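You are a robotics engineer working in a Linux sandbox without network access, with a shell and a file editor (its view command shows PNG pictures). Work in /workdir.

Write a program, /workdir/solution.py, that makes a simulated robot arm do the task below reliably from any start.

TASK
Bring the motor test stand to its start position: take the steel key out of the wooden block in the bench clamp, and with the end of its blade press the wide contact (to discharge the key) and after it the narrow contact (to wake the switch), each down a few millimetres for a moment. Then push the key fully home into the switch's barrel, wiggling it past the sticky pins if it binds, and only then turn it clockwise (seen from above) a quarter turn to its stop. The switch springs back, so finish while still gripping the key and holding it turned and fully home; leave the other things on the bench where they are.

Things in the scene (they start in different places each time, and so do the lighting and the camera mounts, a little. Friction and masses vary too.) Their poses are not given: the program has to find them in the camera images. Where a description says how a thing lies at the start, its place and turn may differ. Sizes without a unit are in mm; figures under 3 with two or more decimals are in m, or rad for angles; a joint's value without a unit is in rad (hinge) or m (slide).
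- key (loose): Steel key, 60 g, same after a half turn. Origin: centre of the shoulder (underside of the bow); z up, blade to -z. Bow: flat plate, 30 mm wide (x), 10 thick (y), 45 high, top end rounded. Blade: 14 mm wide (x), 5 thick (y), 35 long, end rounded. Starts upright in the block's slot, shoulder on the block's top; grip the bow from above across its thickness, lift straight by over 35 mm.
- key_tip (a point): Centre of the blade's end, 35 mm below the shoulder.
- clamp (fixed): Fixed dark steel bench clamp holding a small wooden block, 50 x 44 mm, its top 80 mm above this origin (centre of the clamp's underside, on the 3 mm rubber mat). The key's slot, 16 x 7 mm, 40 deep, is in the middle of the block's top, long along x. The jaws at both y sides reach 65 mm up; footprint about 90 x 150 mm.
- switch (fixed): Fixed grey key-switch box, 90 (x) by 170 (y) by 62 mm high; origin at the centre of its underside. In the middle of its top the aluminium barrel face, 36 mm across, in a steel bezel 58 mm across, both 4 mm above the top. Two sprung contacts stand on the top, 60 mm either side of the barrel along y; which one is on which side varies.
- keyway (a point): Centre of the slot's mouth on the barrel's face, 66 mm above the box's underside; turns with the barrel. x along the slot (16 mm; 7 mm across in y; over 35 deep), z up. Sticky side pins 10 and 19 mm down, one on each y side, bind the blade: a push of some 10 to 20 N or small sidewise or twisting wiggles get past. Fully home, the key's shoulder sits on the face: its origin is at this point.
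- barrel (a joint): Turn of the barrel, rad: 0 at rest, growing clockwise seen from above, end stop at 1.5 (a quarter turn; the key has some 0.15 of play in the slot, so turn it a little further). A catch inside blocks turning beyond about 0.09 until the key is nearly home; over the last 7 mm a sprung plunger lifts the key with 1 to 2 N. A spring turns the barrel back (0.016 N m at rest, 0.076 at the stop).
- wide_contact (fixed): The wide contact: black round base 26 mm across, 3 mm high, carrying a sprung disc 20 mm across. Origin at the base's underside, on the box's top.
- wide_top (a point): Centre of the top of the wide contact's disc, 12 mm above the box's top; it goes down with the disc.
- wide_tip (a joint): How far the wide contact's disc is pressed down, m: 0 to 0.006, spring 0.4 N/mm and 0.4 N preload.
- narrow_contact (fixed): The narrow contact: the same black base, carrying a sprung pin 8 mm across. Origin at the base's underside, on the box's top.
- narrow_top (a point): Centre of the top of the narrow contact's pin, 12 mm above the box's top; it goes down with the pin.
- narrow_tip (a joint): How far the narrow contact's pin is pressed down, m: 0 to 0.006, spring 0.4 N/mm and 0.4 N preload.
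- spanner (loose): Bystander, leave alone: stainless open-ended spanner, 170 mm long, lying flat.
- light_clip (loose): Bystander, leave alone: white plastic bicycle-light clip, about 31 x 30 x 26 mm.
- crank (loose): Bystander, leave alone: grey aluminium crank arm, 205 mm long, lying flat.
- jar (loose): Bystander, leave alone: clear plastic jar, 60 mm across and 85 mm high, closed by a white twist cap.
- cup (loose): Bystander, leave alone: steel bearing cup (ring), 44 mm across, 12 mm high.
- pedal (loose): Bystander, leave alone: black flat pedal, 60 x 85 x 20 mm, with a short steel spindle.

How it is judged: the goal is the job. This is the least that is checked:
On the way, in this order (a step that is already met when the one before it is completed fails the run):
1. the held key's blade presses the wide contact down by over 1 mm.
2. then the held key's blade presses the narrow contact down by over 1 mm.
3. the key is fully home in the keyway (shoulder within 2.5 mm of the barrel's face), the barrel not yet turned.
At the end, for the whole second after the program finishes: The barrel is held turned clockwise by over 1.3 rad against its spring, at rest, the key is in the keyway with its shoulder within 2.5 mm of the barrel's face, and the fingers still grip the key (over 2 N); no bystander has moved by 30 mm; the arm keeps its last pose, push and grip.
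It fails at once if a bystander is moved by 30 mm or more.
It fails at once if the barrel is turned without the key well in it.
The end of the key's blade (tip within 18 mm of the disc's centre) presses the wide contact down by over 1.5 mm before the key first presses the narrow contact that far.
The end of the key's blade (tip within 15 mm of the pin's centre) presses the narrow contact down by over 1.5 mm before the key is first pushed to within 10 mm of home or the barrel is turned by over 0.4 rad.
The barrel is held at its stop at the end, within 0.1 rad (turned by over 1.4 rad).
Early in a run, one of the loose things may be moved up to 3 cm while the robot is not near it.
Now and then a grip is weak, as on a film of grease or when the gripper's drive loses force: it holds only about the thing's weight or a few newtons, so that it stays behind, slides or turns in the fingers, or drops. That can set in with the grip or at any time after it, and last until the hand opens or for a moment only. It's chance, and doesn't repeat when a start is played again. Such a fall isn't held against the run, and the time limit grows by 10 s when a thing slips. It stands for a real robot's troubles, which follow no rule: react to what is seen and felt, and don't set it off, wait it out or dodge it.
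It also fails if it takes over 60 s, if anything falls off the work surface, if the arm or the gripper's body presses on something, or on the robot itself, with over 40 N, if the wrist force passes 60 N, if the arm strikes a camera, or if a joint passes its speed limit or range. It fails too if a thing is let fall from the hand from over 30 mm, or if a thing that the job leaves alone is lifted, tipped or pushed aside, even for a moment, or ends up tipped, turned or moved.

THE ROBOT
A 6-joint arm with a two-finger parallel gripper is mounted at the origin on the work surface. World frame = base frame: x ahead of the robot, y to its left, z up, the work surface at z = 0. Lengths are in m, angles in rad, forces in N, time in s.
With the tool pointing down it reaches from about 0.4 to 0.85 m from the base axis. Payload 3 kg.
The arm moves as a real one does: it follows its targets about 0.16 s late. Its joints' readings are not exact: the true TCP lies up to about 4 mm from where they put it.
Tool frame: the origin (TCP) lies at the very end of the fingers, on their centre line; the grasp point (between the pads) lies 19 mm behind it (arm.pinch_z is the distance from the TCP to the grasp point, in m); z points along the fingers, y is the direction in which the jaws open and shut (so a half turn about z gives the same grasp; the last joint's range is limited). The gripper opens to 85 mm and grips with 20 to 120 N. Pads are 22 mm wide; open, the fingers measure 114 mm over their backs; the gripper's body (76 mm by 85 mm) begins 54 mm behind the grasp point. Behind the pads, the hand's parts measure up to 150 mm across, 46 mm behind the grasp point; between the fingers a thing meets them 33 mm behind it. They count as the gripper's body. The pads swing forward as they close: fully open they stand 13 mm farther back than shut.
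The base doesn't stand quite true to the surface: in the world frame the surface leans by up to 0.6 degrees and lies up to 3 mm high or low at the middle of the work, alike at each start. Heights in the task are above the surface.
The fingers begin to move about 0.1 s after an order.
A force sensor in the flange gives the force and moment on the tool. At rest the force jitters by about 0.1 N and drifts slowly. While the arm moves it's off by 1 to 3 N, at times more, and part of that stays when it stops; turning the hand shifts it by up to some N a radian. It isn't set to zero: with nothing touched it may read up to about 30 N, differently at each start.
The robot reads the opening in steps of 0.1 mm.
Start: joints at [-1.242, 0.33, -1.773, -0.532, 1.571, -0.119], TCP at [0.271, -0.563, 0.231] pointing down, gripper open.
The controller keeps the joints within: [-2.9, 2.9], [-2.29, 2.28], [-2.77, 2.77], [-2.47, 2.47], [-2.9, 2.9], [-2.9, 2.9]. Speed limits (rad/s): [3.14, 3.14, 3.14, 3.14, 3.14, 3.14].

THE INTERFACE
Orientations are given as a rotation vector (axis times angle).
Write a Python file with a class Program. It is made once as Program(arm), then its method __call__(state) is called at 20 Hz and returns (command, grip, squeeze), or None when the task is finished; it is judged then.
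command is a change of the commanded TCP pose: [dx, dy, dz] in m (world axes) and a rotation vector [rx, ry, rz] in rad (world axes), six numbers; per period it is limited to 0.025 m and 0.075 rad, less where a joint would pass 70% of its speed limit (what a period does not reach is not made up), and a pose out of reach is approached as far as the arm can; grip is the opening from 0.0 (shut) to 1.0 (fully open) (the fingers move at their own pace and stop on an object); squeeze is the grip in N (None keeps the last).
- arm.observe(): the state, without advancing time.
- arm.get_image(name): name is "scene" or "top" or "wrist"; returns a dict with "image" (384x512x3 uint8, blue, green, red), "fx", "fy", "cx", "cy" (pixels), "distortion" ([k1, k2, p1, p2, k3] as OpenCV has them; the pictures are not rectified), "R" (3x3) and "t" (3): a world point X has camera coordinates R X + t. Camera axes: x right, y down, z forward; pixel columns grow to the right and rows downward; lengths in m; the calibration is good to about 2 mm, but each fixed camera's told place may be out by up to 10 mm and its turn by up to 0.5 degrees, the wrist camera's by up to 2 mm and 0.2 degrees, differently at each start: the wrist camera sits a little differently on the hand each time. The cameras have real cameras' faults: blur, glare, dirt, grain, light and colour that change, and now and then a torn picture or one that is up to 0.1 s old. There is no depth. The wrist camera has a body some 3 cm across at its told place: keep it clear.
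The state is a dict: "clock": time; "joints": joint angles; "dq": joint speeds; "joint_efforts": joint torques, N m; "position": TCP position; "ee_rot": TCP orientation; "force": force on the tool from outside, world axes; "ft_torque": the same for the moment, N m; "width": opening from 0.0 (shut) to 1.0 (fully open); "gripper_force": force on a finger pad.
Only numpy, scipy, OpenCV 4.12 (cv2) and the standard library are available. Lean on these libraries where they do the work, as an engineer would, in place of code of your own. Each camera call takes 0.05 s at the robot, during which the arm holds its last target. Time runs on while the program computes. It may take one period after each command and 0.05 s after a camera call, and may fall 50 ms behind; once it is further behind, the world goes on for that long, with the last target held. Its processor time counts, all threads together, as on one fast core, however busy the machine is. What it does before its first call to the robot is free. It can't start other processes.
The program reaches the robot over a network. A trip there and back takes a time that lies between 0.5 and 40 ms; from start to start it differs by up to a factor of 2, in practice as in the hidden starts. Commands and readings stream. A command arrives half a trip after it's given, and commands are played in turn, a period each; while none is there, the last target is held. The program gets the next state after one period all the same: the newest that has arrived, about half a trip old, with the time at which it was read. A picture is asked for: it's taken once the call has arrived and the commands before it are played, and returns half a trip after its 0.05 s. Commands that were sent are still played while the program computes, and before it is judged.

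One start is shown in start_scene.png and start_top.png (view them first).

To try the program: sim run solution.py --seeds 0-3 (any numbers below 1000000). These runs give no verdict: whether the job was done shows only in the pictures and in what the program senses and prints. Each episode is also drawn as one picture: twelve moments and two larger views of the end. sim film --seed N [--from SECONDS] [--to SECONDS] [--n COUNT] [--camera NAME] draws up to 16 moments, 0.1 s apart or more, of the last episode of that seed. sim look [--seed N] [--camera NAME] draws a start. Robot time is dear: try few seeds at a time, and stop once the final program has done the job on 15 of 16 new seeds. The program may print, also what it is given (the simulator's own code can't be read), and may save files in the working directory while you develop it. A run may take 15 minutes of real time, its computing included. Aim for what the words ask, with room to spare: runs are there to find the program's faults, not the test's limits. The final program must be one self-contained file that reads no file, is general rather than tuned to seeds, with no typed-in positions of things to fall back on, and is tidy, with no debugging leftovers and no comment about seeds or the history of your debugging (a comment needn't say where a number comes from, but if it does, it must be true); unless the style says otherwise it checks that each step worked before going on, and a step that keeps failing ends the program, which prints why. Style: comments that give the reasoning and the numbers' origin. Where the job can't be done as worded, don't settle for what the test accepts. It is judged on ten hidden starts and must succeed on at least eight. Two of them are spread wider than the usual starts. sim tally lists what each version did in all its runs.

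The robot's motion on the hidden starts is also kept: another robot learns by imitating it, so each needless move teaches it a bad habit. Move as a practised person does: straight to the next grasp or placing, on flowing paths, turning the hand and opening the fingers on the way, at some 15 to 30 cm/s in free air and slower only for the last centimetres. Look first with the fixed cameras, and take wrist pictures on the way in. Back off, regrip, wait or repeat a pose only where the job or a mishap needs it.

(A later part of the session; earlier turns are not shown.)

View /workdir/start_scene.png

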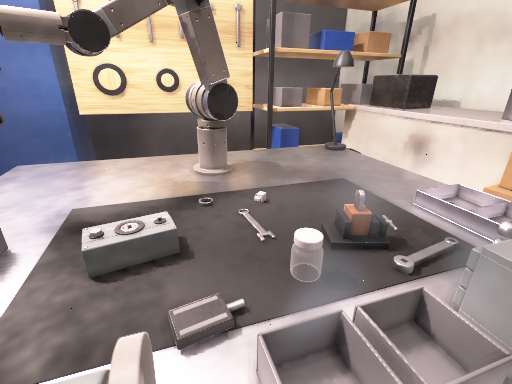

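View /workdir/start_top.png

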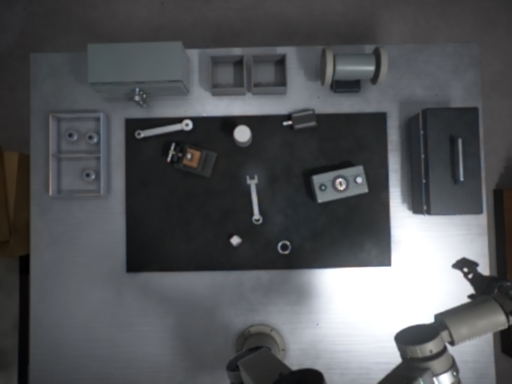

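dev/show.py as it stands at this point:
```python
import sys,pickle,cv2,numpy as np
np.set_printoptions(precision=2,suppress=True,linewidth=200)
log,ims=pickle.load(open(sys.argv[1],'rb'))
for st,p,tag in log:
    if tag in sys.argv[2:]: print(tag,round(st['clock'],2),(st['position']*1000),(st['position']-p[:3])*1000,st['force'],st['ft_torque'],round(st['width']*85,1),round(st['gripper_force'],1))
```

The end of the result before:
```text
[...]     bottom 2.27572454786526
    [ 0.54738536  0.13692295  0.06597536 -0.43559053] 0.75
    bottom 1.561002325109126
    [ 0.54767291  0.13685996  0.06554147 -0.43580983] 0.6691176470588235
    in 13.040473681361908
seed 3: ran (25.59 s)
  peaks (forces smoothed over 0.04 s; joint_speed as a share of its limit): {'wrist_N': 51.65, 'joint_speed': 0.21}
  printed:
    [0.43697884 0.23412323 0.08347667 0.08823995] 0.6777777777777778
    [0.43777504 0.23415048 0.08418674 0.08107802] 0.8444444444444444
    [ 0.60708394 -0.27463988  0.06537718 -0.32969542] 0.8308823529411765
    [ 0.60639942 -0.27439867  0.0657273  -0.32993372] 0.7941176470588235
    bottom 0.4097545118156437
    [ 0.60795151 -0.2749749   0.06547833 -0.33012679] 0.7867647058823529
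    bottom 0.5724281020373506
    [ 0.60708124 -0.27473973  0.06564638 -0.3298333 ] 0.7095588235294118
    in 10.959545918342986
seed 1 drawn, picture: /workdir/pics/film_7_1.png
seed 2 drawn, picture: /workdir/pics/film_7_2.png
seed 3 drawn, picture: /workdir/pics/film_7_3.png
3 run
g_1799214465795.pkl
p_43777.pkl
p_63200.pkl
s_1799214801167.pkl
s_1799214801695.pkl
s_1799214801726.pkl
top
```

```bash
cd /workdir; python3 dev/show.py data/p_43777.pkl close lift press insert;  python3 -c "
import cv2,numpy as np,pickle,glob
for f in sorted(glob.glob('data/p_*')):
    log,ims=pickle.load(open(f,'rb')); print([c['tag'] for c in ims[1:]])
    t=[cv2.resize(c['image'][120:350,130:390],None,fx=1.8,fy=1.8,interpolation=cv2.INTER_CUBIC) for c in ims[1:]]
    cv2.imwrite('pics/m%s.png'%f[7],np.vstack([np.hstack(t[i:i+4]) for i in (0,4,8)]))
"
```

View /workdir/pics/m4.png

View /workdir/pics/m6.png

```text
close 5.77 [437.74 234.13  93.11] [-0.03 -0.02  0.93] [2.74 0.21 0.74] [-0.02 -0.04  0.02] 42.5 0.0
close 5.91 [437.74 234.15  92.89] [-0.03 -0.    0.7 ] [2.83 0.09 0.36] [ 0.   -0.03  0.01] 42.5 0.0
close 5.96 [437.75 234.12  92.86] [-0.03 -0.03  0.68] [ 2.88 -0.    0.43] [-0.02 -0.04  0.  ] 42.5 0.0
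close 6.01 [437.72 234.12  92.83] [-0.06 -0.03  0.64] [2.83 0.18 0.31] [-0.01 -0.05  0.01] 41.9 0.0
close 6.06 [437.71 234.13  92.82] [-0.06 -0.02  0.63] [2.76 0.1  0.48] [ 0.01 -0.04  0.01] 35.5 0.0
close 6.11 [437.73 234.12  92.84] [-0.04 -0.03  0.66] [2.8  0.22 0.51] [-0.   -0.02  0.01] 28.1 0.0
close 6.16 [437.68 234.13  92.78] [-0.09 -0.02  0.59] [3.06 0.17 0.34] [-0.   -0.04  0.02] 20.6 0.0
close 6.21 [437.7  234.1   92.79] [-0.08 -0.05  0.6 ] [2.92 0.04 0.52] [-0.01 -0.05  0.01] 13.0 0.0
close 6.26 [437.84 234.15  92.93] [ 0.06 -0.    0.75] [2.67 0.56 4.53] [0.06 0.01 0.  ] 9.0 61.7
close 6.31 [437.81 234.14  92.92] [ 0.04 -0.01  0.73] [3.04 0.33 1.59] [ 0.01 -0.03  0.01] 9.0 61.0
close 6.36 [437.84 234.15  92.93] [ 0.06 -0.    0.74] [3.08 0.23 1.61] [ 0.04 -0.05  0.01] 9.0 61.0
close 6.41 [437.85 234.18  92.96] [0.07 0.03 0.77] [3.23 0.45 1.59] [ 0.03 -0.06  0.  ] 9.0 61.0
close 6.46 [437.81 234.18  92.92] [0.04 0.03 0.74] [3.12 0.37 1.58] [ 0.04 -0.04  0.01] 9.0 61.0
close 6.51 [437.84 234.17  92.94] [0.06 0.02 0.75] [3.15 0.34 1.84] [ 0.03 -0.07 -0.01] 9.0 61.0
close 6.56 [437.85 234.18  92.95] [0.07 0.03 0.77] [3.04 0.25 1.66] [ 0.01 -0.07  0.  ] 9.0 61.0
close 6.61 [437.84 234.16  92.95] [0.06 0.01 0.76] [2.97 0.35 1.53] [ 0.02 -0.05  0.01] 9.0 61.0
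close 6.66 [437.84 234.17  92.95] [0.07 0.02 0.76] [2.94 0.46 1.71] [ 0.04 -0.05  0.  ] 9.0 61.0
close 6.71 [437.85 234.16  92.96] [0.08 0.01 0.77] [3.09 0.27 1.54] [ 0.05 -0.06  0.  ] 9.0 61.0
close 6.76 [437.86 234.16  92.95] [0.08 0.01 0.77] [3.09 0.51 1.61] [ 0.04 -0.06 -0.01] 9.0 61.0
close 6.81 [437.85 234.16  92.94] [0.08 0.01 0.76] [3.05 0.56 1.84] [ 0.03 -0.04  0.01] 9.0 61.0
close 6.86 [437.82 234.17  92.94] [0.05 0.02 0.75] [3.02 0.43 1.67] [ 0.02 -0.06  0.  ] 9.0 61.0
lift 6.91 [437.84 234.17  92.95] [0.06 0.02 0.69] [3.01 0.23 1.82] [ 0.03 -0.06  0.  ] 9.0 61.0
lift 7.06 [437.85 234.15  92.95] [ 0.07 -0.    0.19] [3.12 0.36 1.77] [ 0.01 -0.07  0.01] 9.0 61.0
lift 7.11 [437.83 234.17  92.93] [ 0.05  0.02 -1.13] [2.96 0.34 1.71] [ 0.04 -0.04 -0.  ] 9.0 61.0
lift 7.16 [437.84 234.16  92.93] [ 0.06  0.01 -3.51] [3.03 0.28 1.82] [ 0.03 -0.05  0.01] 9.0 61.0
lift 7.21 [437.83 234.15  92.93] [ 0.05  0.   -7.12] [2.98 0.43 1.73] [ 0.04 -0.06  0.01] 9.0 61.0
lift 7.26 [437.83 234.16  92.94] [  0.05   0.01 -11.95] [3.09 0.27 1.57] [ 0.02 -0.06  0.  ] 9.0 61.0
lift 7.31 [437.77 234.13  92.93] [ -0.    -0.02 -17.89] [4.77 0.99 5.46] [ 0.18 -0.33  0.01] 9.0 61.5
lift 7.36 [436.74 233.9   93.25] [ -1.04  -0.25 -24.29] [ 3.27  5.03 -2.01] [ 1.18 -0.17 -0.03] 9.0 60.5
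lift 7.41 [435.93 233.67  95.31] [ -1.85  -0.48 -29.38] [20.56 11.73 -7.69] [ 2.54 -4.04 -0.06] 9.0 59.7
lift 7.46 [435.54 233.55  98.9 ] [ -2.24  -0.6  -32.93] [23.88 13.26 -8.12] [ 2.89 -4.84 -0.07] 9.0 59.7
lift 7.51 [435.5  233.54 103.59] [ -2.28  -0.61 -34.97] [22.73 11.97 -7.59] [ 2.66 -4.46 -0.07] 9.0 59.7
lift 7.56 [435.39 233.51 109.05] [ -2.39  -0.64 -35.43] [21.06 10.26 -6.77] [ 2.45 -4.17 -0.04] 9.0 59.8
lift 7.61 [435.34 233.47 115.13] [ -2.44  -0.68 -34.19] [18.14  9.65 -5.47] [ 2.22 -3.84 -0.03] 9.0 59.8
lift 7.66 [435.3  233.43 121.57] [ -2.48  -0.72 -31.36] [16.33  7.84 -4.94] [ 1.92 -3.47 -0.03] 9.0 60.1
lift 7.71 [434.99 233.3  127.73] [ -2.79  -0.85 -27.58] [ 2.76 -0.01  0.2 ] [ 0.01 -0.06  0.  ] 9.0 60.8
lift 7.76 [433.92 232.94 132.75] [ -3.85  -1.22 -23.86] [ 1.63  0.17 -1.02] [ 0.01 -0.03  0.  ] 9.0 60.8
lift 7.81 [433.73 232.86 137.92] [ -4.05  -1.29 -19.19] [ 2.19 -1.09 -0.28] [ 0.01 -0.04  0.01] 9.0 60.8
lift 7.86 [433.8  232.87 142.49] [ -3.97  -1.28 -14.69] [ 2.08 -0.49 -0.19] [ 0.02 -0.04 -0.01] 9.0 60.8
lift 7.91 [433.88 232.92 146.05] [ -3.89  -1.23 -11.14] [ 1.97 -0.25 -0.47] [-0.01 -0.02  0.01] 9.0 60.8
lift 7.96 [434.35 233.07 149.19] [-3.42 -1.08 -8.  ] [ 2.18  0.19 -0.25] [-0.   -0.04  0.01] 9.0 60.8
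press 12.35 [ 587.94 -331.78  127.28] [ 0.28 -0.37  1.4 ] [ 3.22  0.49 -0.6 ] [ 0.01 -0.03  0.01] 9.0 60.8
press 12.49 [ 587.92 -331.8   127.27] [ 0.26 -0.39  1.89] [ 3.28  0.41 -0.62] [ 0.01 -0.03  0.02] 9.0 60.8
press 12.54 [ 587.94 -331.81  127.3 ] [ 0.28 -0.4   2.42] [ 3.08  0.6  -0.59] [ 0.   -0.05  0.02] 9.0 60.8
press 12.59 [ 587.96 -331.83  127.22] [ 0.3  -0.42  2.85] [ 3.06  0.59 -0.89] [ 0.01 -0.03  0.03] 9.0 60.8
press 12.64 [ 588.03 -331.87  127.06] [ 0.37 -0.46  3.18] [ 3.37  0.13 -0.69] [ 0.01 -0.05  0.01] 9.0 60.8
press 12.69 [ 588.12 -331.9   126.81] [ 0.47 -0.49  3.44] [ 2.81  0.4  -0.44] [ 0.02 -0.06  0.01] 9.0 60.8
press 12.74 [ 588.23 -332.01  126.53] [ 0.57 -0.6   3.65] [ 2.79  0.29 -0.65] [-0.   -0.05  0.03] 9.0 60.8
press 12.79 [ 588.34 -332.08  126.16] [ 0.68 -0.67  3.79] [ 2.66  0.38 -0.1 ] [ 0.02 -0.03  0.01] 9.0 60.8
press 12.84 [ 588.14 -331.93  125.47] [ 0.48 -0.52  3.6 ] [ 2.65  0.66 -0.22] [-0.01 -0.06 -0.  ] 9.0 60.8
press 12.89 [ 587.91 -331.77  124.67] [ 0.25 -0.36  3.3 ] [ 2.89  0.47 -0.99] [-0.01 -0.03  0.03] 9.0 60.8
press 12.94 [ 587.8  -331.71  124.04] [ 0.14 -0.31  3.16] [ 3.38  0.48 -0.75] [ 0.01 -0.03  0.01] 9.0 60.8
press 12.99 [ 587.8  -331.72  123.57] [ 0.14 -0.31  3.19] [ 3.    0.49 -0.88] [ 0.01 -0.03 -0.01] 9.0 60.8
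press 13.04 [ 587.76 -331.69  123.  ] [ 0.1  -0.28  3.12] [ 2.95  0.42 -0.62] [ 0.02 -0.04  0.  ] 9.0 60.8
press 13.09 [ 587.74 -331.65  122.46] [ 0.09 -0.24  3.08] [ 2.83  0.61 -0.59] [ 0.   -0.03  0.02] 9.0 60.8
press 13.14 [ 587.74 -331.64  121.96] [ 0.09 -0.23  3.08] [ 2.8   0.45 -0.62] [ 0.01 -0.04  0.01] 9.0 60.8
press 13.19 [ 587.75 -331.65  121.45] [ 0.09 -0.24  3.08] [ 2.92  0.22 -0.64] [-0.01 -0.05  0.  ] 9.0 60.8
press 13.24 [ 587.74 -331.66  120.97] [ 0.08 -0.26  3.1 ] [ 2.75  0.09 -0.54] [ 0.   -0.05  0.  ] 9.0 60.8
press 13.29 [ 587.74 -331.64  120.46] [ 0.08 -0.23  3.08] [ 2.56  0.11 -0.71] [ 0.01 -0.04  0.02] 9.0 60.8
press 13.34 [ 587.73 -331.64  119.92] [ 0.07 -0.23  3.04] [ 2.61  0.34 -0.17] [ 0.01 -0.02  0.02] 9.0 60.8
press 13.39 [ 587.74 -331.66  119.49] [ 0.08 -0.26  3.11] [ 2.98  0.37 -0.48] [ 0.03 -0.02  0.  ] 9.0 60.8
press 13.44 [ 587.73 -331.66  118.97] [ 0.07 -0.25  3.09] [2.96 0.5  0.08] [ 0.03 -0.02 -0.  ] 9.0 60.8
press 13.49 [ 587.73 -331.67  118.48] [ 0.07 -0.26  3.1 ] [3.15 0.61 0.39] [ 0.04 -0.02  0.03] 9.0 60.8
press 13.54 [ 587.74 -331.65  117.99] [ 0.08 -0.24  3.11] [2.7  0.68 0.27] [ 0.03 -0.02  0.01] 9.0 60.8
press 13.59 [ 587.76 -331.64  117.5 ] [ 0.1  -0.23  3.13] [ 2.99  0.39 -0.03] [ 0.05  0.   -0.  ] 9.0 60.8
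press 13.64 [ 587.77 -331.65  117.02] [ 0.11 -0.24  3.14] [3.34 0.82 1.02] [0.06 0.02 0.02] 9.0 60.8
press 13.69 [ 587.89 -331.81  116.79] [ 0.24 -0.4   2.91] [2.02 1.06 6.06] [0.17 0.21 0.01] 9.0 61.6
press 13.74 [ 588.13 -331.94  116.71] [ 0.48 -0.54  2.72] [1.43 1.05 9.28] [0.23 0.31 0.01] 9.0 62.0
press 13.89 [ 588.7  -332.33  116.63] [ 1.04 -0.92  1.9 ] [ 0.39  2.09 15.41] [0.43 0.59 0.01] 9.0 63.0
press 13.94 [ 588.76 -332.38  116.61] [ 1.1  -0.97  0.13] [-0.4   2.81 16.42] [0.58 0.72 0.01] 9.0 63.3
press 13.99 [ 588.78 -332.45  116.62] [ 1.12 -1.04 -2.62] [ 2.59 -0.   13.96] [-0.09  0.02  0.03] 9.0 63.0
press 14.04 [ 588.81 -332.42  116.64] [ 1.15 -1.01 -5.99] [ 3.53 -0.51 13.22] [-0.24 -0.18  0.03] 9.0 62.9
press 14.09 [ 588.8  -332.43  116.64] [ 1.14 -1.02 -9.38] [ 3.43 -0.45 13.25] [-0.23 -0.2   0.02] 9.0 62.9
press 14.14 [ 588.8  -332.41  116.62] [  1.14  -1.   -12.16] [ 3.65 -0.53 13.22] [-0.24 -0.2   0.01] 9.0 62.9
press 14.19 [ 588.72 -332.36  116.68] [  1.06  -0.95 -13.85] [ 4.76 -1.3   8.72] [-0.35 -0.42  0.02] 9.0 62.3
press 14.24 [ 587.76 -331.66  116.85] [  0.1   -0.25 -14.42] [ 3.06 -0.23  0.85] [-0.09 -0.12  0.01] 9.0 61.3
press 14.29 [ 586.61 -330.88  117.69] [ -1.05   0.53 -13.69] [ 3.58  0.34 -0.42] [-0.02 -0.08  0.02] 9.0 61.1
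press 15.69 [ 625.82 -218.14  127.42] [-0.02 -0.5   1.19] [ 3.28  0.19 -0.48] [ 0.   -0.04  0.01] 9.0 60.9
press 15.84 [ 625.83 -218.03  127.37] [-0.01 -0.4   1.64] [ 3.47  0.01 -0.46] [-0.   -0.05  0.01] 9.0 60.9
press 15.89 [ 625.85 -217.99  127.38] [ 0.01 -0.35  2.15] [ 3.5  -0.11 -0.37] [ 0.   -0.06  0.01] 9.0 60.9
press 15.94 [ 625.86 -218.    127.38] [ 0.02 -0.36  2.66] [ 3.44 -0.03 -0.52] [-0.   -0.06  0.01] 9.0 60.9
press 15.99 [ 625.93 -218.02  127.46] [ 0.09 -0.39  3.23] [ 3.39 -0.15 -0.55] [ 0.   -0.05  0.02] 9.0 60.9
press 16.04 [ 626.02 -218.05  127.58] [ 0.18 -0.42  3.85] [ 3.   -0.26 -0.57] [ 0.02 -0.03  0.02] 9.0 60.9
press 16.09 [ 626.17 -218.08  127.73] [ 0.33 -0.44  4.5 ] [ 2.95 -0.09 -1.04] [-0.   -0.03  0.01] 9.0 60.9
press 16.14 [ 626.28 -218.15  127.86] [ 0.44 -0.51  5.14] [ 2.7  -0.26 -0.55] [ 0.01 -0.03  0.01] 9.0 60.9
press 16.19 [ 626.41 -218.18  128.  ] [ 0.58 -0.55  5.77] [ 3.02 -0.22 -0.48] [-0.01 -0.03  0.01] 9.0 60.9
press 16.24 [ 626.53 -218.22  128.12] [ 0.69 -0.59  6.4 ] [ 3.11  0.04 -0.33] [-0.01 -0.02  0.  ] 9.0 60.9
press 16.29 [ 626.69 -218.32  128.21] [ 0.85 -0.68  6.98] [ 2.89 -0.03  0.54] [-0.02 -0.05  0.01] 9.0 60.8
press 16.34 [ 626.68 -218.28  127.44] [ 0.84 -0.64  6.72] [ 3.06 -0.21 -0.47] [ 0.01 -0.03  0.  ] 9.0 60.8
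press 16.39 [ 626.46 -218.19  126.21] [ 0.62 -0.55  5.98] [ 2.58 -0.14 -0.07] [-0.02 -0.02  0.01] 9.0 60.8
press 16.44 [ 626.31 -218.12  125.06] [ 0.47 -0.48  5.34] [ 2.66  0.26 -0.3 ] [-0.   -0.04  0.02] 9.0 60.8
press 16.49 [ 626.19 -218.05  124.02] [ 0.35 -0.42  4.79] [ 2.66  0.08 -0.69] [-0.01 -0.03  0.02] 9.0 60.8
press 16.54 [ 626.1  -218.02  123.09] [ 0.26 -0.38  4.36] [ 2.59  0.19 -0.55] [-0.   -0.04  0.02] 9.0 60.8
press 16.59 [ 626.06 -217.99  122.28] [ 0.22 -0.36  4.05] [ 2.63  0.65 -0.75] [ 0.01 -0.02  0.01] 9.0 60.8
press 16.64 [ 626.01 -217.98  121.51] [ 0.17 -0.34  3.78] [ 2.28  0.56 -0.12] [ 0.   -0.04  0.02] 9.0 60.8
press 16.69 [ 625.98 -217.94  120.85] [ 0.14 -0.31  3.62] [ 2.44 -0.04 -0.6 ] [-0.   -0.03  0.01] 9.0 60.8
press 16.74 [ 625.97 -217.96  120.22] [ 0.13 -0.32  3.49] [ 2.75 -0.14 -0.23] [ 0.01 -0.06  0.01] 9.0 60.9
press 16.79 [ 625.97 -217.94  119.63] [ 0.13 -0.31  3.4 ] [2.47 0.26 0.01] [ 0.01 -0.02 -0.  ] 9.0 60.9
press 16.84 [ 625.96 -217.91  119.05] [ 0.13 -0.28  3.33] [2.93 0.55 0.05] [ 0.02 -0.03 -0.  ] 9.0 60.9
press 16.89 [ 625.94 -217.96  118.53] [ 0.1  -0.32  3.3 ] [2.34 0.52 0.32] [ 0.03 -0.03  0.01] 9.0 60.9
press 16.94 [ 625.96 -217.93  118.01] [ 0.12 -0.3   3.29] [2.37 1.09 0.97] [ 0.02 -0.03  0.02] 9.0 60.9
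press 16.99 [ 625.97 -217.95  117.49] [ 0.13 -0.31  3.27] [2.96 0.58 1.13] [ 0.03 -0.04  0.02] 9.0 61.0
press 17.04 [ 626.18 -218.04  117.3 ] [ 0.34 -0.4   3.07] [1.71 1.02 6.73] [0.1  0.25 0.01] 9.0 61.7
press 17.09 [ 626.41 -218.16  117.2 ] [ 0.57 -0.52  2.86] [ 1.42  1.34 10.08] [0.18 0.35 0.01] 9.0 62.1
press 17.23 [ 626.99 -218.45  117.05] [ 1.15 -0.82  1.97] [-0.14  2.25 16.65] [0.41 0.84 0.03] 9.0 63.2
press 17.28 [ 627.14 -218.51  117.1 ] [ 1.3  -0.88  0.27] [ 5.36 -1.24 12.69] [-0.4  -0.54  0.03] 9.0 62.8
press 17.33 [ 627.2  -218.54  117.1 ] [ 1.36 -0.91 -2.49] [ 3.82  0.35 14.21] [-0.04 -0.21  0.02] 9.0 62.9
press 17.38 [ 627.19 -218.53  117.1 ] [ 1.36 -0.9  -5.87] [ 3.57  0.46 14.26] [-0.01 -0.18  0.03] 9.0 62.9
press 17.43 [ 627.18 -218.55  117.09] [ 1.34 -0.91 -9.27] [ 3.6   0.53 14.36] [-0.01 -0.18  0.02] 9.0 62.9
press 17.48 [ 627.18 -218.53  117.05] [  1.34  -0.89 -12.07] [ 3.56  0.44 14.38] [-0.   -0.18  0.01] 9.0 62.9
press 17.53 [ 627.05 -218.47  117.19] [  1.21  -0.83 -13.68] [ 4.46 -0.39  9.34] [-0.16 -0.36  0.02] 9.0 62.5
press 17.58 [ 625.92 -217.91  117.34] [  0.08  -0.27 -14.28] [3.57 0.36 1.61] [-0.02 -0.14  0.  ] 9.0 61.3
press 17.63 [ 624.66 -217.33  118.24] [ -1.18   0.31 -13.49] [ 3.46 -0.1   0.15] [-0.03 -0.09  0.01] 9.0 61.1
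insert 19.03 [ 607.96 -275.16  119.08] [ 0.   -0.19  1.11] [ 3.1   0.47 -0.24] [ 0.02 -0.05  0.02] 9.0 60.9
insert 19.18 [ 607.99 -275.2   119.09] [ 0.04 -0.22  1.61] [ 3.18  0.58 -0.49] [-0.01 -0.02  0.03] 9.0 60.9
insert 19.23 [ 607.97 -275.22  119.06] [ 0.02 -0.24  2.08] [ 2.96  0.49 -0.6 ] [ 0.02 -0.03  0.02] 9.0 60.9
insert 19.27 [ 608.01 -275.19  119.02] [ 0.06 -0.22  2.54] [ 3.04  0.65 -0.31] [-0.   -0.05  0.02] 9.0 60.9
insert 19.32 [ 608.08 -275.27  118.86] [ 0.13 -0.3   2.88] [ 3.18  0.42 -0.3 ] [ 0.01 -0.05  0.02] 9.0 60.9
insert 19.38 [ 608.15 -275.28  118.56] [ 0.2  -0.3   3.08] [ 2.94  0.33 -0.2 ] [-0.   -0.04  0.03] 9.0 60.9
insert 19.43 [ 608.27 -275.37  118.3 ] [ 0.32 -0.4   3.32] [ 2.76  0.2  -0.05] [ 0.01 -0.05  0.03] 9.0 60.9
insert 19.48 [ 608.36 -275.43  117.93] [ 0.41 -0.45  3.45] [ 3.22  0.22 -0.49] [-0.01 -0.05  0.01] 9.0 60.9
insert 19.52 [ 608.5  -275.5   117.59] [ 0.55 -0.53  3.61] [ 3.3   0.08 -0.56] [ 0.   -0.03  0.01] 9.0 60.9
insert 19.57 [ 608.59 -275.56  117.22] [ 0.64 -0.59  3.74] [ 3.19  0.14 -0.49] [ 0.   -0.05  0.  ] 9.0 60.9
insert 19.62 [ 608.71 -275.63  116.86] [ 0.76 -0.65  3.88] [ 3.02  0.06 -0.6 ] [ 0.   -0.06  0.01] 9.0 60.9
insert 19.68 [ 608.84 -275.73  116.53] [ 0.89 -0.75  4.05] [ 3.27  0.42 -0.14] [ 0.   -0.04  0.  ] 9.0 60.9
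insert 19.73 [ 608.96 -275.75  116.13] [ 1.01 -0.78  4.15] [ 3.14  0.41 -0.03] [-0.   -0.05  0.01] 9.0 60.9
insert 19.77 [ 609.05 -275.86  115.78] [ 1.1  -0.88  4.3 ] [ 3.29 -0.09 -0.12] [ 0.01 -0.03  0.01] 9.0 60.9
insert 19.82 [ 609.18 -275.88  115.39] [ 1.23 -0.9   4.42] [ 3.34  0.39 -0.35] [ 0.02 -0.04  0.02] 9.0 60.9
insert 19.88 [ 609.3  -275.96  115.04] [ 1.35 -0.99  4.56] [ 3.6   0.73 -0.01] [ 0.01 -0.07  0.03] 9.0 60.9
insert 19.93 [ 609.4  -276.04  114.65] [ 1.45 -1.06  4.68] [3.11 0.71 0.2 ] [ 0.   -0.04  0.02] 9.0 60.9
insert 19.98 [ 609.51 -276.11  114.28] [ 1.56 -1.14  4.8 ] [3.02 0.95 0.28] [-0.   -0.05  0.02] 9.0 60.9
insert 20.02 [ 609.64 -276.17  113.91] [ 1.68 -1.2   4.93] [2.81 0.92 0.24] [ 0.01 -0.04  0.02] 9.0 60.9
insert 20.07 [ 609.48 -276.03  113.24] [ 1.52 -1.06  4.76] [ 2.82  0.93 -0.44] [-0.   -0.04  0.02] 9.0 60.9
insert 20.12 [ 609.06 -275.83  112.26] [ 1.11 -0.86  4.28] [ 2.87  0.21 -0.76] [ 0.01 -0.04  0.01] 9.0 60.9
insert 20.18 [ 608.78 -275.66  111.44] [ 0.83 -0.68  3.96] [ 2.83  0.09 -0.51] [ 0.02 -0.05  0.01] 9.0 60.9
insert 20.23 [ 608.59 -275.58  110.71] [ 0.64 -0.6   3.73] [ 2.35  0.5  -0.03] [ 0.02 -0.    0.02] 9.0 60.9
insert 20.27 [ 608.43 -275.5   110.04] [ 0.48 -0.53  3.57] [1.81 0.35 0.2 ] [0.05 0.14 0.02] 9.0 60.9
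insert 20.32 [ 608.33 -275.38  109.41] [ 0.38 -0.4   3.43] [1.39 0.72 0.05] [0.08 0.21 0.02] 9.0 60.9
insert 20.38 [ 608.25 -275.37  108.86] [ 0.3  -0.4   3.38] [0.81 1.03 0.05] [0.13 0.33 0.02] 9.0 60.9
insert 20.43 [ 608.14 -275.28  108.19] [ 0.19 -0.3   3.21] [ 1.34  0.79 -0.57] [0.1  0.23 0.03] 9.0 60.9
insert 20.48 [ 608.08 -275.28  107.63] [ 0.13 -0.31  3.15] [ 1.94  0.68 -0.67] [0.1  0.2  0.01] 9.0 60.9
insert 20.52 [ 608.08 -275.26  107.11] [ 0.13 -0.28  3.13] [ 2.    0.77 -0.31] [0.09 0.19 0.01] 9.0 60.9
insert 20.57 [ 608.07 -275.23  106.59] [ 0.12 -0.26  3.11] [ 2.31  0.38 -0.37] [0.07 0.15 0.01] 9.0 60.9
insert 20.62 [ 608.04 -275.27  106.11] [ 0.09 -0.3   3.13] [ 2.44  0.33 -0.59] [0.04 0.13 0.01] 9.0 60.9
insert 20.68 [ 608.05 -275.23  105.59] [ 0.1  -0.25  3.11] [ 2.21  0.42 -0.05] [0.06 0.11 0.01] 9.0 60.9
insert 20.73 [ 608.03 -275.22  105.06] [ 0.08 -0.25  3.08] [2.   0.51 0.14] [0.04 0.09 0.01] 9.0 60.9
insert 20.77 [ 608.04 -275.24  104.59] [ 0.09 -0.26  3.11] [ 2.15  0.15 -0.27] [0.06 0.06 0.02] 9.0 60.9
insert 20.82 [ 608.04 -275.23  104.08] [ 0.08 -0.26  3.1 ] [ 2.32  0.46 -0.6 ] [0.04 0.07 0.02] 9.0 60.9
insert 20.88 [ 608.03 -275.24  103.59] [ 0.08 -0.26  3.11] [ 2.81  0.65 -0.11] [0.03 0.04 0.02] 9.0 60.9
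insert 20.93 [ 608.04 -275.24  103.09] [ 0.09 -0.26  3.11] [ 3.47  0.33 -0.26] [0.03 0.01 0.02] 9.0 60.9
insert 20.98 [ 608.   -275.22  102.56] [ 0.05 -0.25  3.08] [ 2.97  0.52 -0.41] [0.   0.03 0.03] 9.0 60.9
insert 21.02 [ 608.01 -275.28  102.09] [ 0.06 -0.3   3.11] [ 2.28 -0.17  0.39] [-0.2   0.15  0.02] 9.0 61.0
insert 21.07 [ 608.1  -275.3   101.72] [ 0.15 -0.32  3.25] [ 1.42 -0.48  1.95] [-0.19  0.31  0.02] 9.0 61.1
insert 21.12 [ 608.17 -275.35  101.35] [ 0.21 -0.37  3.37] [0.66 0.25 3.68] [-0.06  0.51  0.01] 9.0 61.3
insert 21.18 [ 608.17 -275.33  100.87] [ 0.22 -0.36  3.39] [0.25 0.21 4.15] [0.02 0.6  0.01] 9.0 61.4
insert 21.23 [ 608.13 -275.3   100.32] [ 0.18 -0.33  3.34] [ 0.84 -0.09  3.07] [-0.12  0.4   0.01] 9.0 61.3
insert 21.27 [ 608.08 -275.29   99.72] [ 0.13 -0.31  3.25] [ 1.75 -0.88  1.85] [-0.25  0.24  0.01] 9.0 61.1
insert 21.32 [ 608.04 -275.28   99.13] [ 0.09 -0.31  3.15] [ 2.46 -0.91  1.6 ] [-0.29  0.12  0.03] 9.0 61.1
insert 21.38 [ 608.01 -275.23   98.54] [ 0.06 -0.26  3.07] [ 2.58 -1.45  1.13] [-0.31  0.08  0.03] 9.0 61.0
insert 21.43 [ 608.02 -275.22   98.03] [ 0.07 -0.25  3.05] [ 2.87 -1.42  1.31] [-0.33  0.06  0.01] 9.0 61.1
insert 21.48 [ 608.   -275.24   97.5 ] [ 0.04 -0.26  3.02] [ 2.68 -0.97  1.1 ] [-0.31  0.06  0.01] 9.0 61.0
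insert 21.52 [ 607.99 -275.23   97.02] [ 0.04 -0.26  3.04] [ 2.77 -1.35  1.12] [-0.32  0.07  0.01] 9.0 61.1
insert 21.57 [ 607.96 -275.26   96.48] [ 0.   -0.29  3.  ] [ 2.36 -1.09  0.98] [-0.33  0.05  0.03] 9.0 61.1
insert 21.62 [ 607.99 -275.23   96.02] [ 0.04 -0.25  3.04] [ 2.35 -1.23  1.11] [-0.3   0.06  0.02] 9.0 61.1
insert 21.68 [ 607.97 -275.23   95.51] [ 0.02 -0.25  3.03] [ 2.28 -1.08  1.36] [-0.31  0.06  0.01] 9.0 61.1
insert 21.73 [ 608.   -275.25   95.05] [ 0.05 -0.28  3.07] [ 2.39 -0.5   3.84] [-0.16  0.2   0.03] 9.0 61.2
insert 21.77 [ 608.16 -275.32   94.82] [ 0.21 -0.35  3.34] [1.04 0.8  6.64] [0.11 0.44 0.02] 9.0 61.8
insert 21.82 [ 608.25 -275.34   94.51] [ 0.3  -0.36  3.53] [-1.16  2.04 10.23] [0.43 0.95 0.03] 9.0 62.3
insert 21.88 [ 608.36 -275.41   94.25] [ 0.41 -0.43  3.77] [-2.85  3.36 11.67] [0.72 1.44 0.01] 9.0 62.5
insert 21.93 [ 608.21 -275.36   93.58] [ 0.25 -0.38  3.6 ] [-0.67  2.09  6.89] [0.43 0.79 0.03] 9.0 61.9
insert 21.98 [ 608.1  -275.24   92.85] [ 0.15 -0.26  3.37] [1.23 1.67 4.16] [0.35 0.35 0.01] 9.0 61.5
insert 22.02 [ 608.02 -275.21   92.18] [ 0.07 -0.24  3.2 ] [2.09 1.63 3.3 ] [0.33 0.17 0.01] 9.0 61.4
insert 22.07 [ 608.02 -275.22   91.62] [ 0.07 -0.24  3.14] [2.39 1.55 2.48] [0.33 0.07 0.02] 9.0 61.3
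insert 22.12 [ 608.   -275.16   91.04] [ 0.05 -0.18  3.06] [2.84 0.95 1.81] [ 0.3  -0.01  0.02] 9.0 61.1
insert 22.18 [ 607.98 -275.17   90.5 ] [ 0.03 -0.2   3.02] [3.33 0.94 1.55] [ 0.29 -0.12  0.01] 9.0 61.1
insert 22.23 [ 607.93 -275.1    89.88] [-0.03 -0.13  2.9 ] [3.28 0.99 0.95] [ 0.26 -0.13  0.01] 9.0 61.0
insert 22.27 [ 607.89 -275.14   89.34] [-0.06 -0.16  2.86] [3.2  1.03 1.12] [ 0.2  -0.11  0.01] 9.0 61.0
insert 22.32 [ 607.92 -275.13   88.89] [-0.03 -0.15  2.91] [3.09 1.39 1.74] [ 0.18 -0.08  0.02] 9.0 61.0
insert 22.38 [ 607.94 -275.15   88.38] [-0.01 -0.18  2.91] [3.03 1.09 1.04] [ 0.15 -0.07 -0.  ] 9.0 61.0
insert 22.43 [ 607.92 -275.13   87.89] [-0.03 -0.16  2.91] [2.88 1.   0.76] [ 0.14 -0.08  0.01] 9.0 61.0
insert 22.48 [ 607.98 -275.17   87.48] [ 0.03 -0.19  3.  ] [2.66 1.11 1.23] [ 0.18 -0.07  0.02] 9.0 61.0
insert 22.52 [ 607.99 -275.16   87.  ] [ 0.04 -0.19  3.02] [3.08 0.78 2.07] [ 0.23 -0.04  0.01] 9.0 61.0
insert 22.57 [ 607.99 -275.19   86.52] [ 0.04 -0.21  3.04] [2.87 0.91 1.28] [ 0.22 -0.07  0.02] 9.0 61.0
insert 22.62 [ 607.97 -275.16   85.96] [ 0.02 -0.18  2.98] [3.04 0.97 0.99] [ 0.22 -0.07  0.01] 9.0 61.0
insert 22.68 [ 607.99 -275.15   85.49] [ 0.04 -0.18  3.01] [2.72 0.63 1.64] [ 0.22 -0.06  0.01] 9.0 61.0
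insert 22.73 [ 607.98 -275.15   84.97] [ 0.03 -0.17  3.  ] [3.17 1.03 1.27] [ 0.21 -0.06  0.01] 9.0 61.0
insert 22.77 [ 607.95 -275.2    84.47] [-0.01 -0.23  2.99] [3.23 1.42 1.53] [ 0.24 -0.05  0.  ] 9.0 61.0
insert 22.82 [ 607.99 -275.19   84.02] [ 0.04 -0.21  3.04] [2.96 1.43 1.98] [ 0.27 -0.07  0.02] 9.0 61.0
insert 22.88 [ 608.02 -275.22   83.56] [ 0.07 -0.24  3.09] [3.12 1.59 1.91] [ 0.31 -0.    0.02] 9.0 61.0
insert 22.93 [ 608.01 -275.19   83.05] [ 0.06 -0.21  3.07] [3.26 1.55 2.19] [ 0.32 -0.01  0.02] 9.0 61.1
insert 22.98 [ 608.   -275.19   82.56] [ 0.05 -0.21  3.08] [3.2  1.66 2.05] [ 0.33 -0.    0.02] 9.0 61.1
insert 23.02 [ 608.01 -275.2    82.07] [ 0.06 -0.23  3.09] [3.13 1.5  1.88] [0.33 0.06 0.01] 9.0 61.1
insert 23.07 [ 608.03 -275.18   81.56] [ 0.08 -0.2   3.08] [2.93 1.96 2.43] [0.36 0.05 0.01] 9.0 61.1
insert 23.12 [ 608.03 -275.21   81.1 ] [ 0.08 -0.24  3.12] [3.05 1.49 2.29] [0.31 0.01 0.02] 9.0 61.1
insert 23.18 [ 608.   -275.19   80.56] [ 0.05 -0.22  3.08] [2.49 1.62 2.03] [0.34 0.07 0.02] 9.0 61.1
insert 23.23 [ 608.03 -275.18   80.06] [ 0.08 -0.21  3.09] [3.35 1.95 2.61] [ 0.32 -0.    0.02] 9.0 61.1
insert 23.27 [ 608.04 -275.18   79.56] [ 0.09 -0.21  3.08] [2.9  1.93 2.72] [0.36 0.1  0.01] 9.0 61.1
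insert 23.32 [ 608.04 -275.19   79.08] [ 0.08 -0.21  3.11] [2.94 1.59 2.95] [0.37 0.13 0.02] 9.0 61.2
insert 23.38 [ 608.03 -275.17   78.58] [ 0.08 -0.2   3.11] [3.35 1.15 3.75] [0.31 0.04 0.01] 9.0 61.2
insert 23.43 [ 608.03 -275.22   78.09] [ 0.08 -0.24  3.11] [2.44 1.54 2.41] [0.36 0.14 0.02] 9.0 61.2
insert 23.48 [ 608.03 -275.21   77.59] [ 0.07 -0.24  3.11] [2.84 1.78 2.83] [0.35 0.07 0.01] 9.0 61.2
insert 23.52 [ 608.08 -275.19   77.12] [ 0.13 -0.22  3.14] [2.44 2.17 5.51] [0.41 0.15 0.02] 9.0 61.6
insert 23.57 [ 608.28 -275.26   76.96] [ 0.33 -0.29  3.48] [-2.22  3.59 12.33] [0.83 1.18 0.02] 9.0 62.5
insert 23.62 [ 608.45 -275.34   76.87] [ 0.5  -0.36  3.39] [-7.83  6.66 20.05] [1.41 2.45 0.02] 9.0 63.7
insert 23.68 [ 608.65 -275.42   76.81] [ 0.7  -0.45  3.33] [-12.33   8.61  25.8 ] [1.8  3.21 0.02] 9.0 64.7
insert 23.73 [ 608.81 -275.53   76.7 ] [ 0.86 -0.56  3.22] [-15.3    9.45  30.73] [1.95 3.83 0.02] 9.0 65.5
insert 23.77 [ 608.95 -275.61   76.68] [ 1.   -0.63  3.2 ] [-22.24  12.83  37.6 ] [2.66 5.16 0.03] 9.0 66.5
insert 23.82 [ 609.03 -275.66   76.64] [ 1.08 -0.68  3.16] [-20.37  11.37  36.87] [ 2.31  4.78 -0.02] 9.0 66.4
insert 23.88 [ 609.1  -275.66   76.62] [ 1.14 -0.69  3.14] [-24.1   13.25  39.65] [2.72 5.42 0.01] 9.0 66.8
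insert 23.93 [ 609.1  -275.65   76.58] [ 1.15 -0.68  3.1 ] [-25.17  14.03  40.6 ] [2.81 5.63 0.01] 9.0 67.0
insert 23.98 [ 609.13 -275.68   76.6 ] [ 1.17 -0.7   3.12] [-25.55  14.    41.05] [2.87 5.73 0.02] 9.0 67.0
insert 24.02 [ 609.13 -275.7    76.64] [ 1.18 -0.73  3.16] [-25.71  14.35  41.24] [2.92 5.79 0.01] 9.0 67.1
insert 24.07 [ 609.14 -275.68   76.63] [ 1.18 -0.7   3.15] [-25.9   14.31  41.16] [2.91 5.81 0.01] 9.0 67.1
insert 24.12 [ 609.14 -275.7    76.61] [ 1.19 -0.72  3.13] [-26.    14.4   41.46] [ 2.92  5.81 -0.  ] 9.0 67.1
['reach', 'reach', 'reach', 'close', 'lift', 'carry', 'hover', 'press', 'hover', 'press', 'over', 'insert']
['reach', 'reach', 'reach', 'close', 'lift', 'carry', 'hover', 'press', 'hover', 'press', 'over', 'insert']
```

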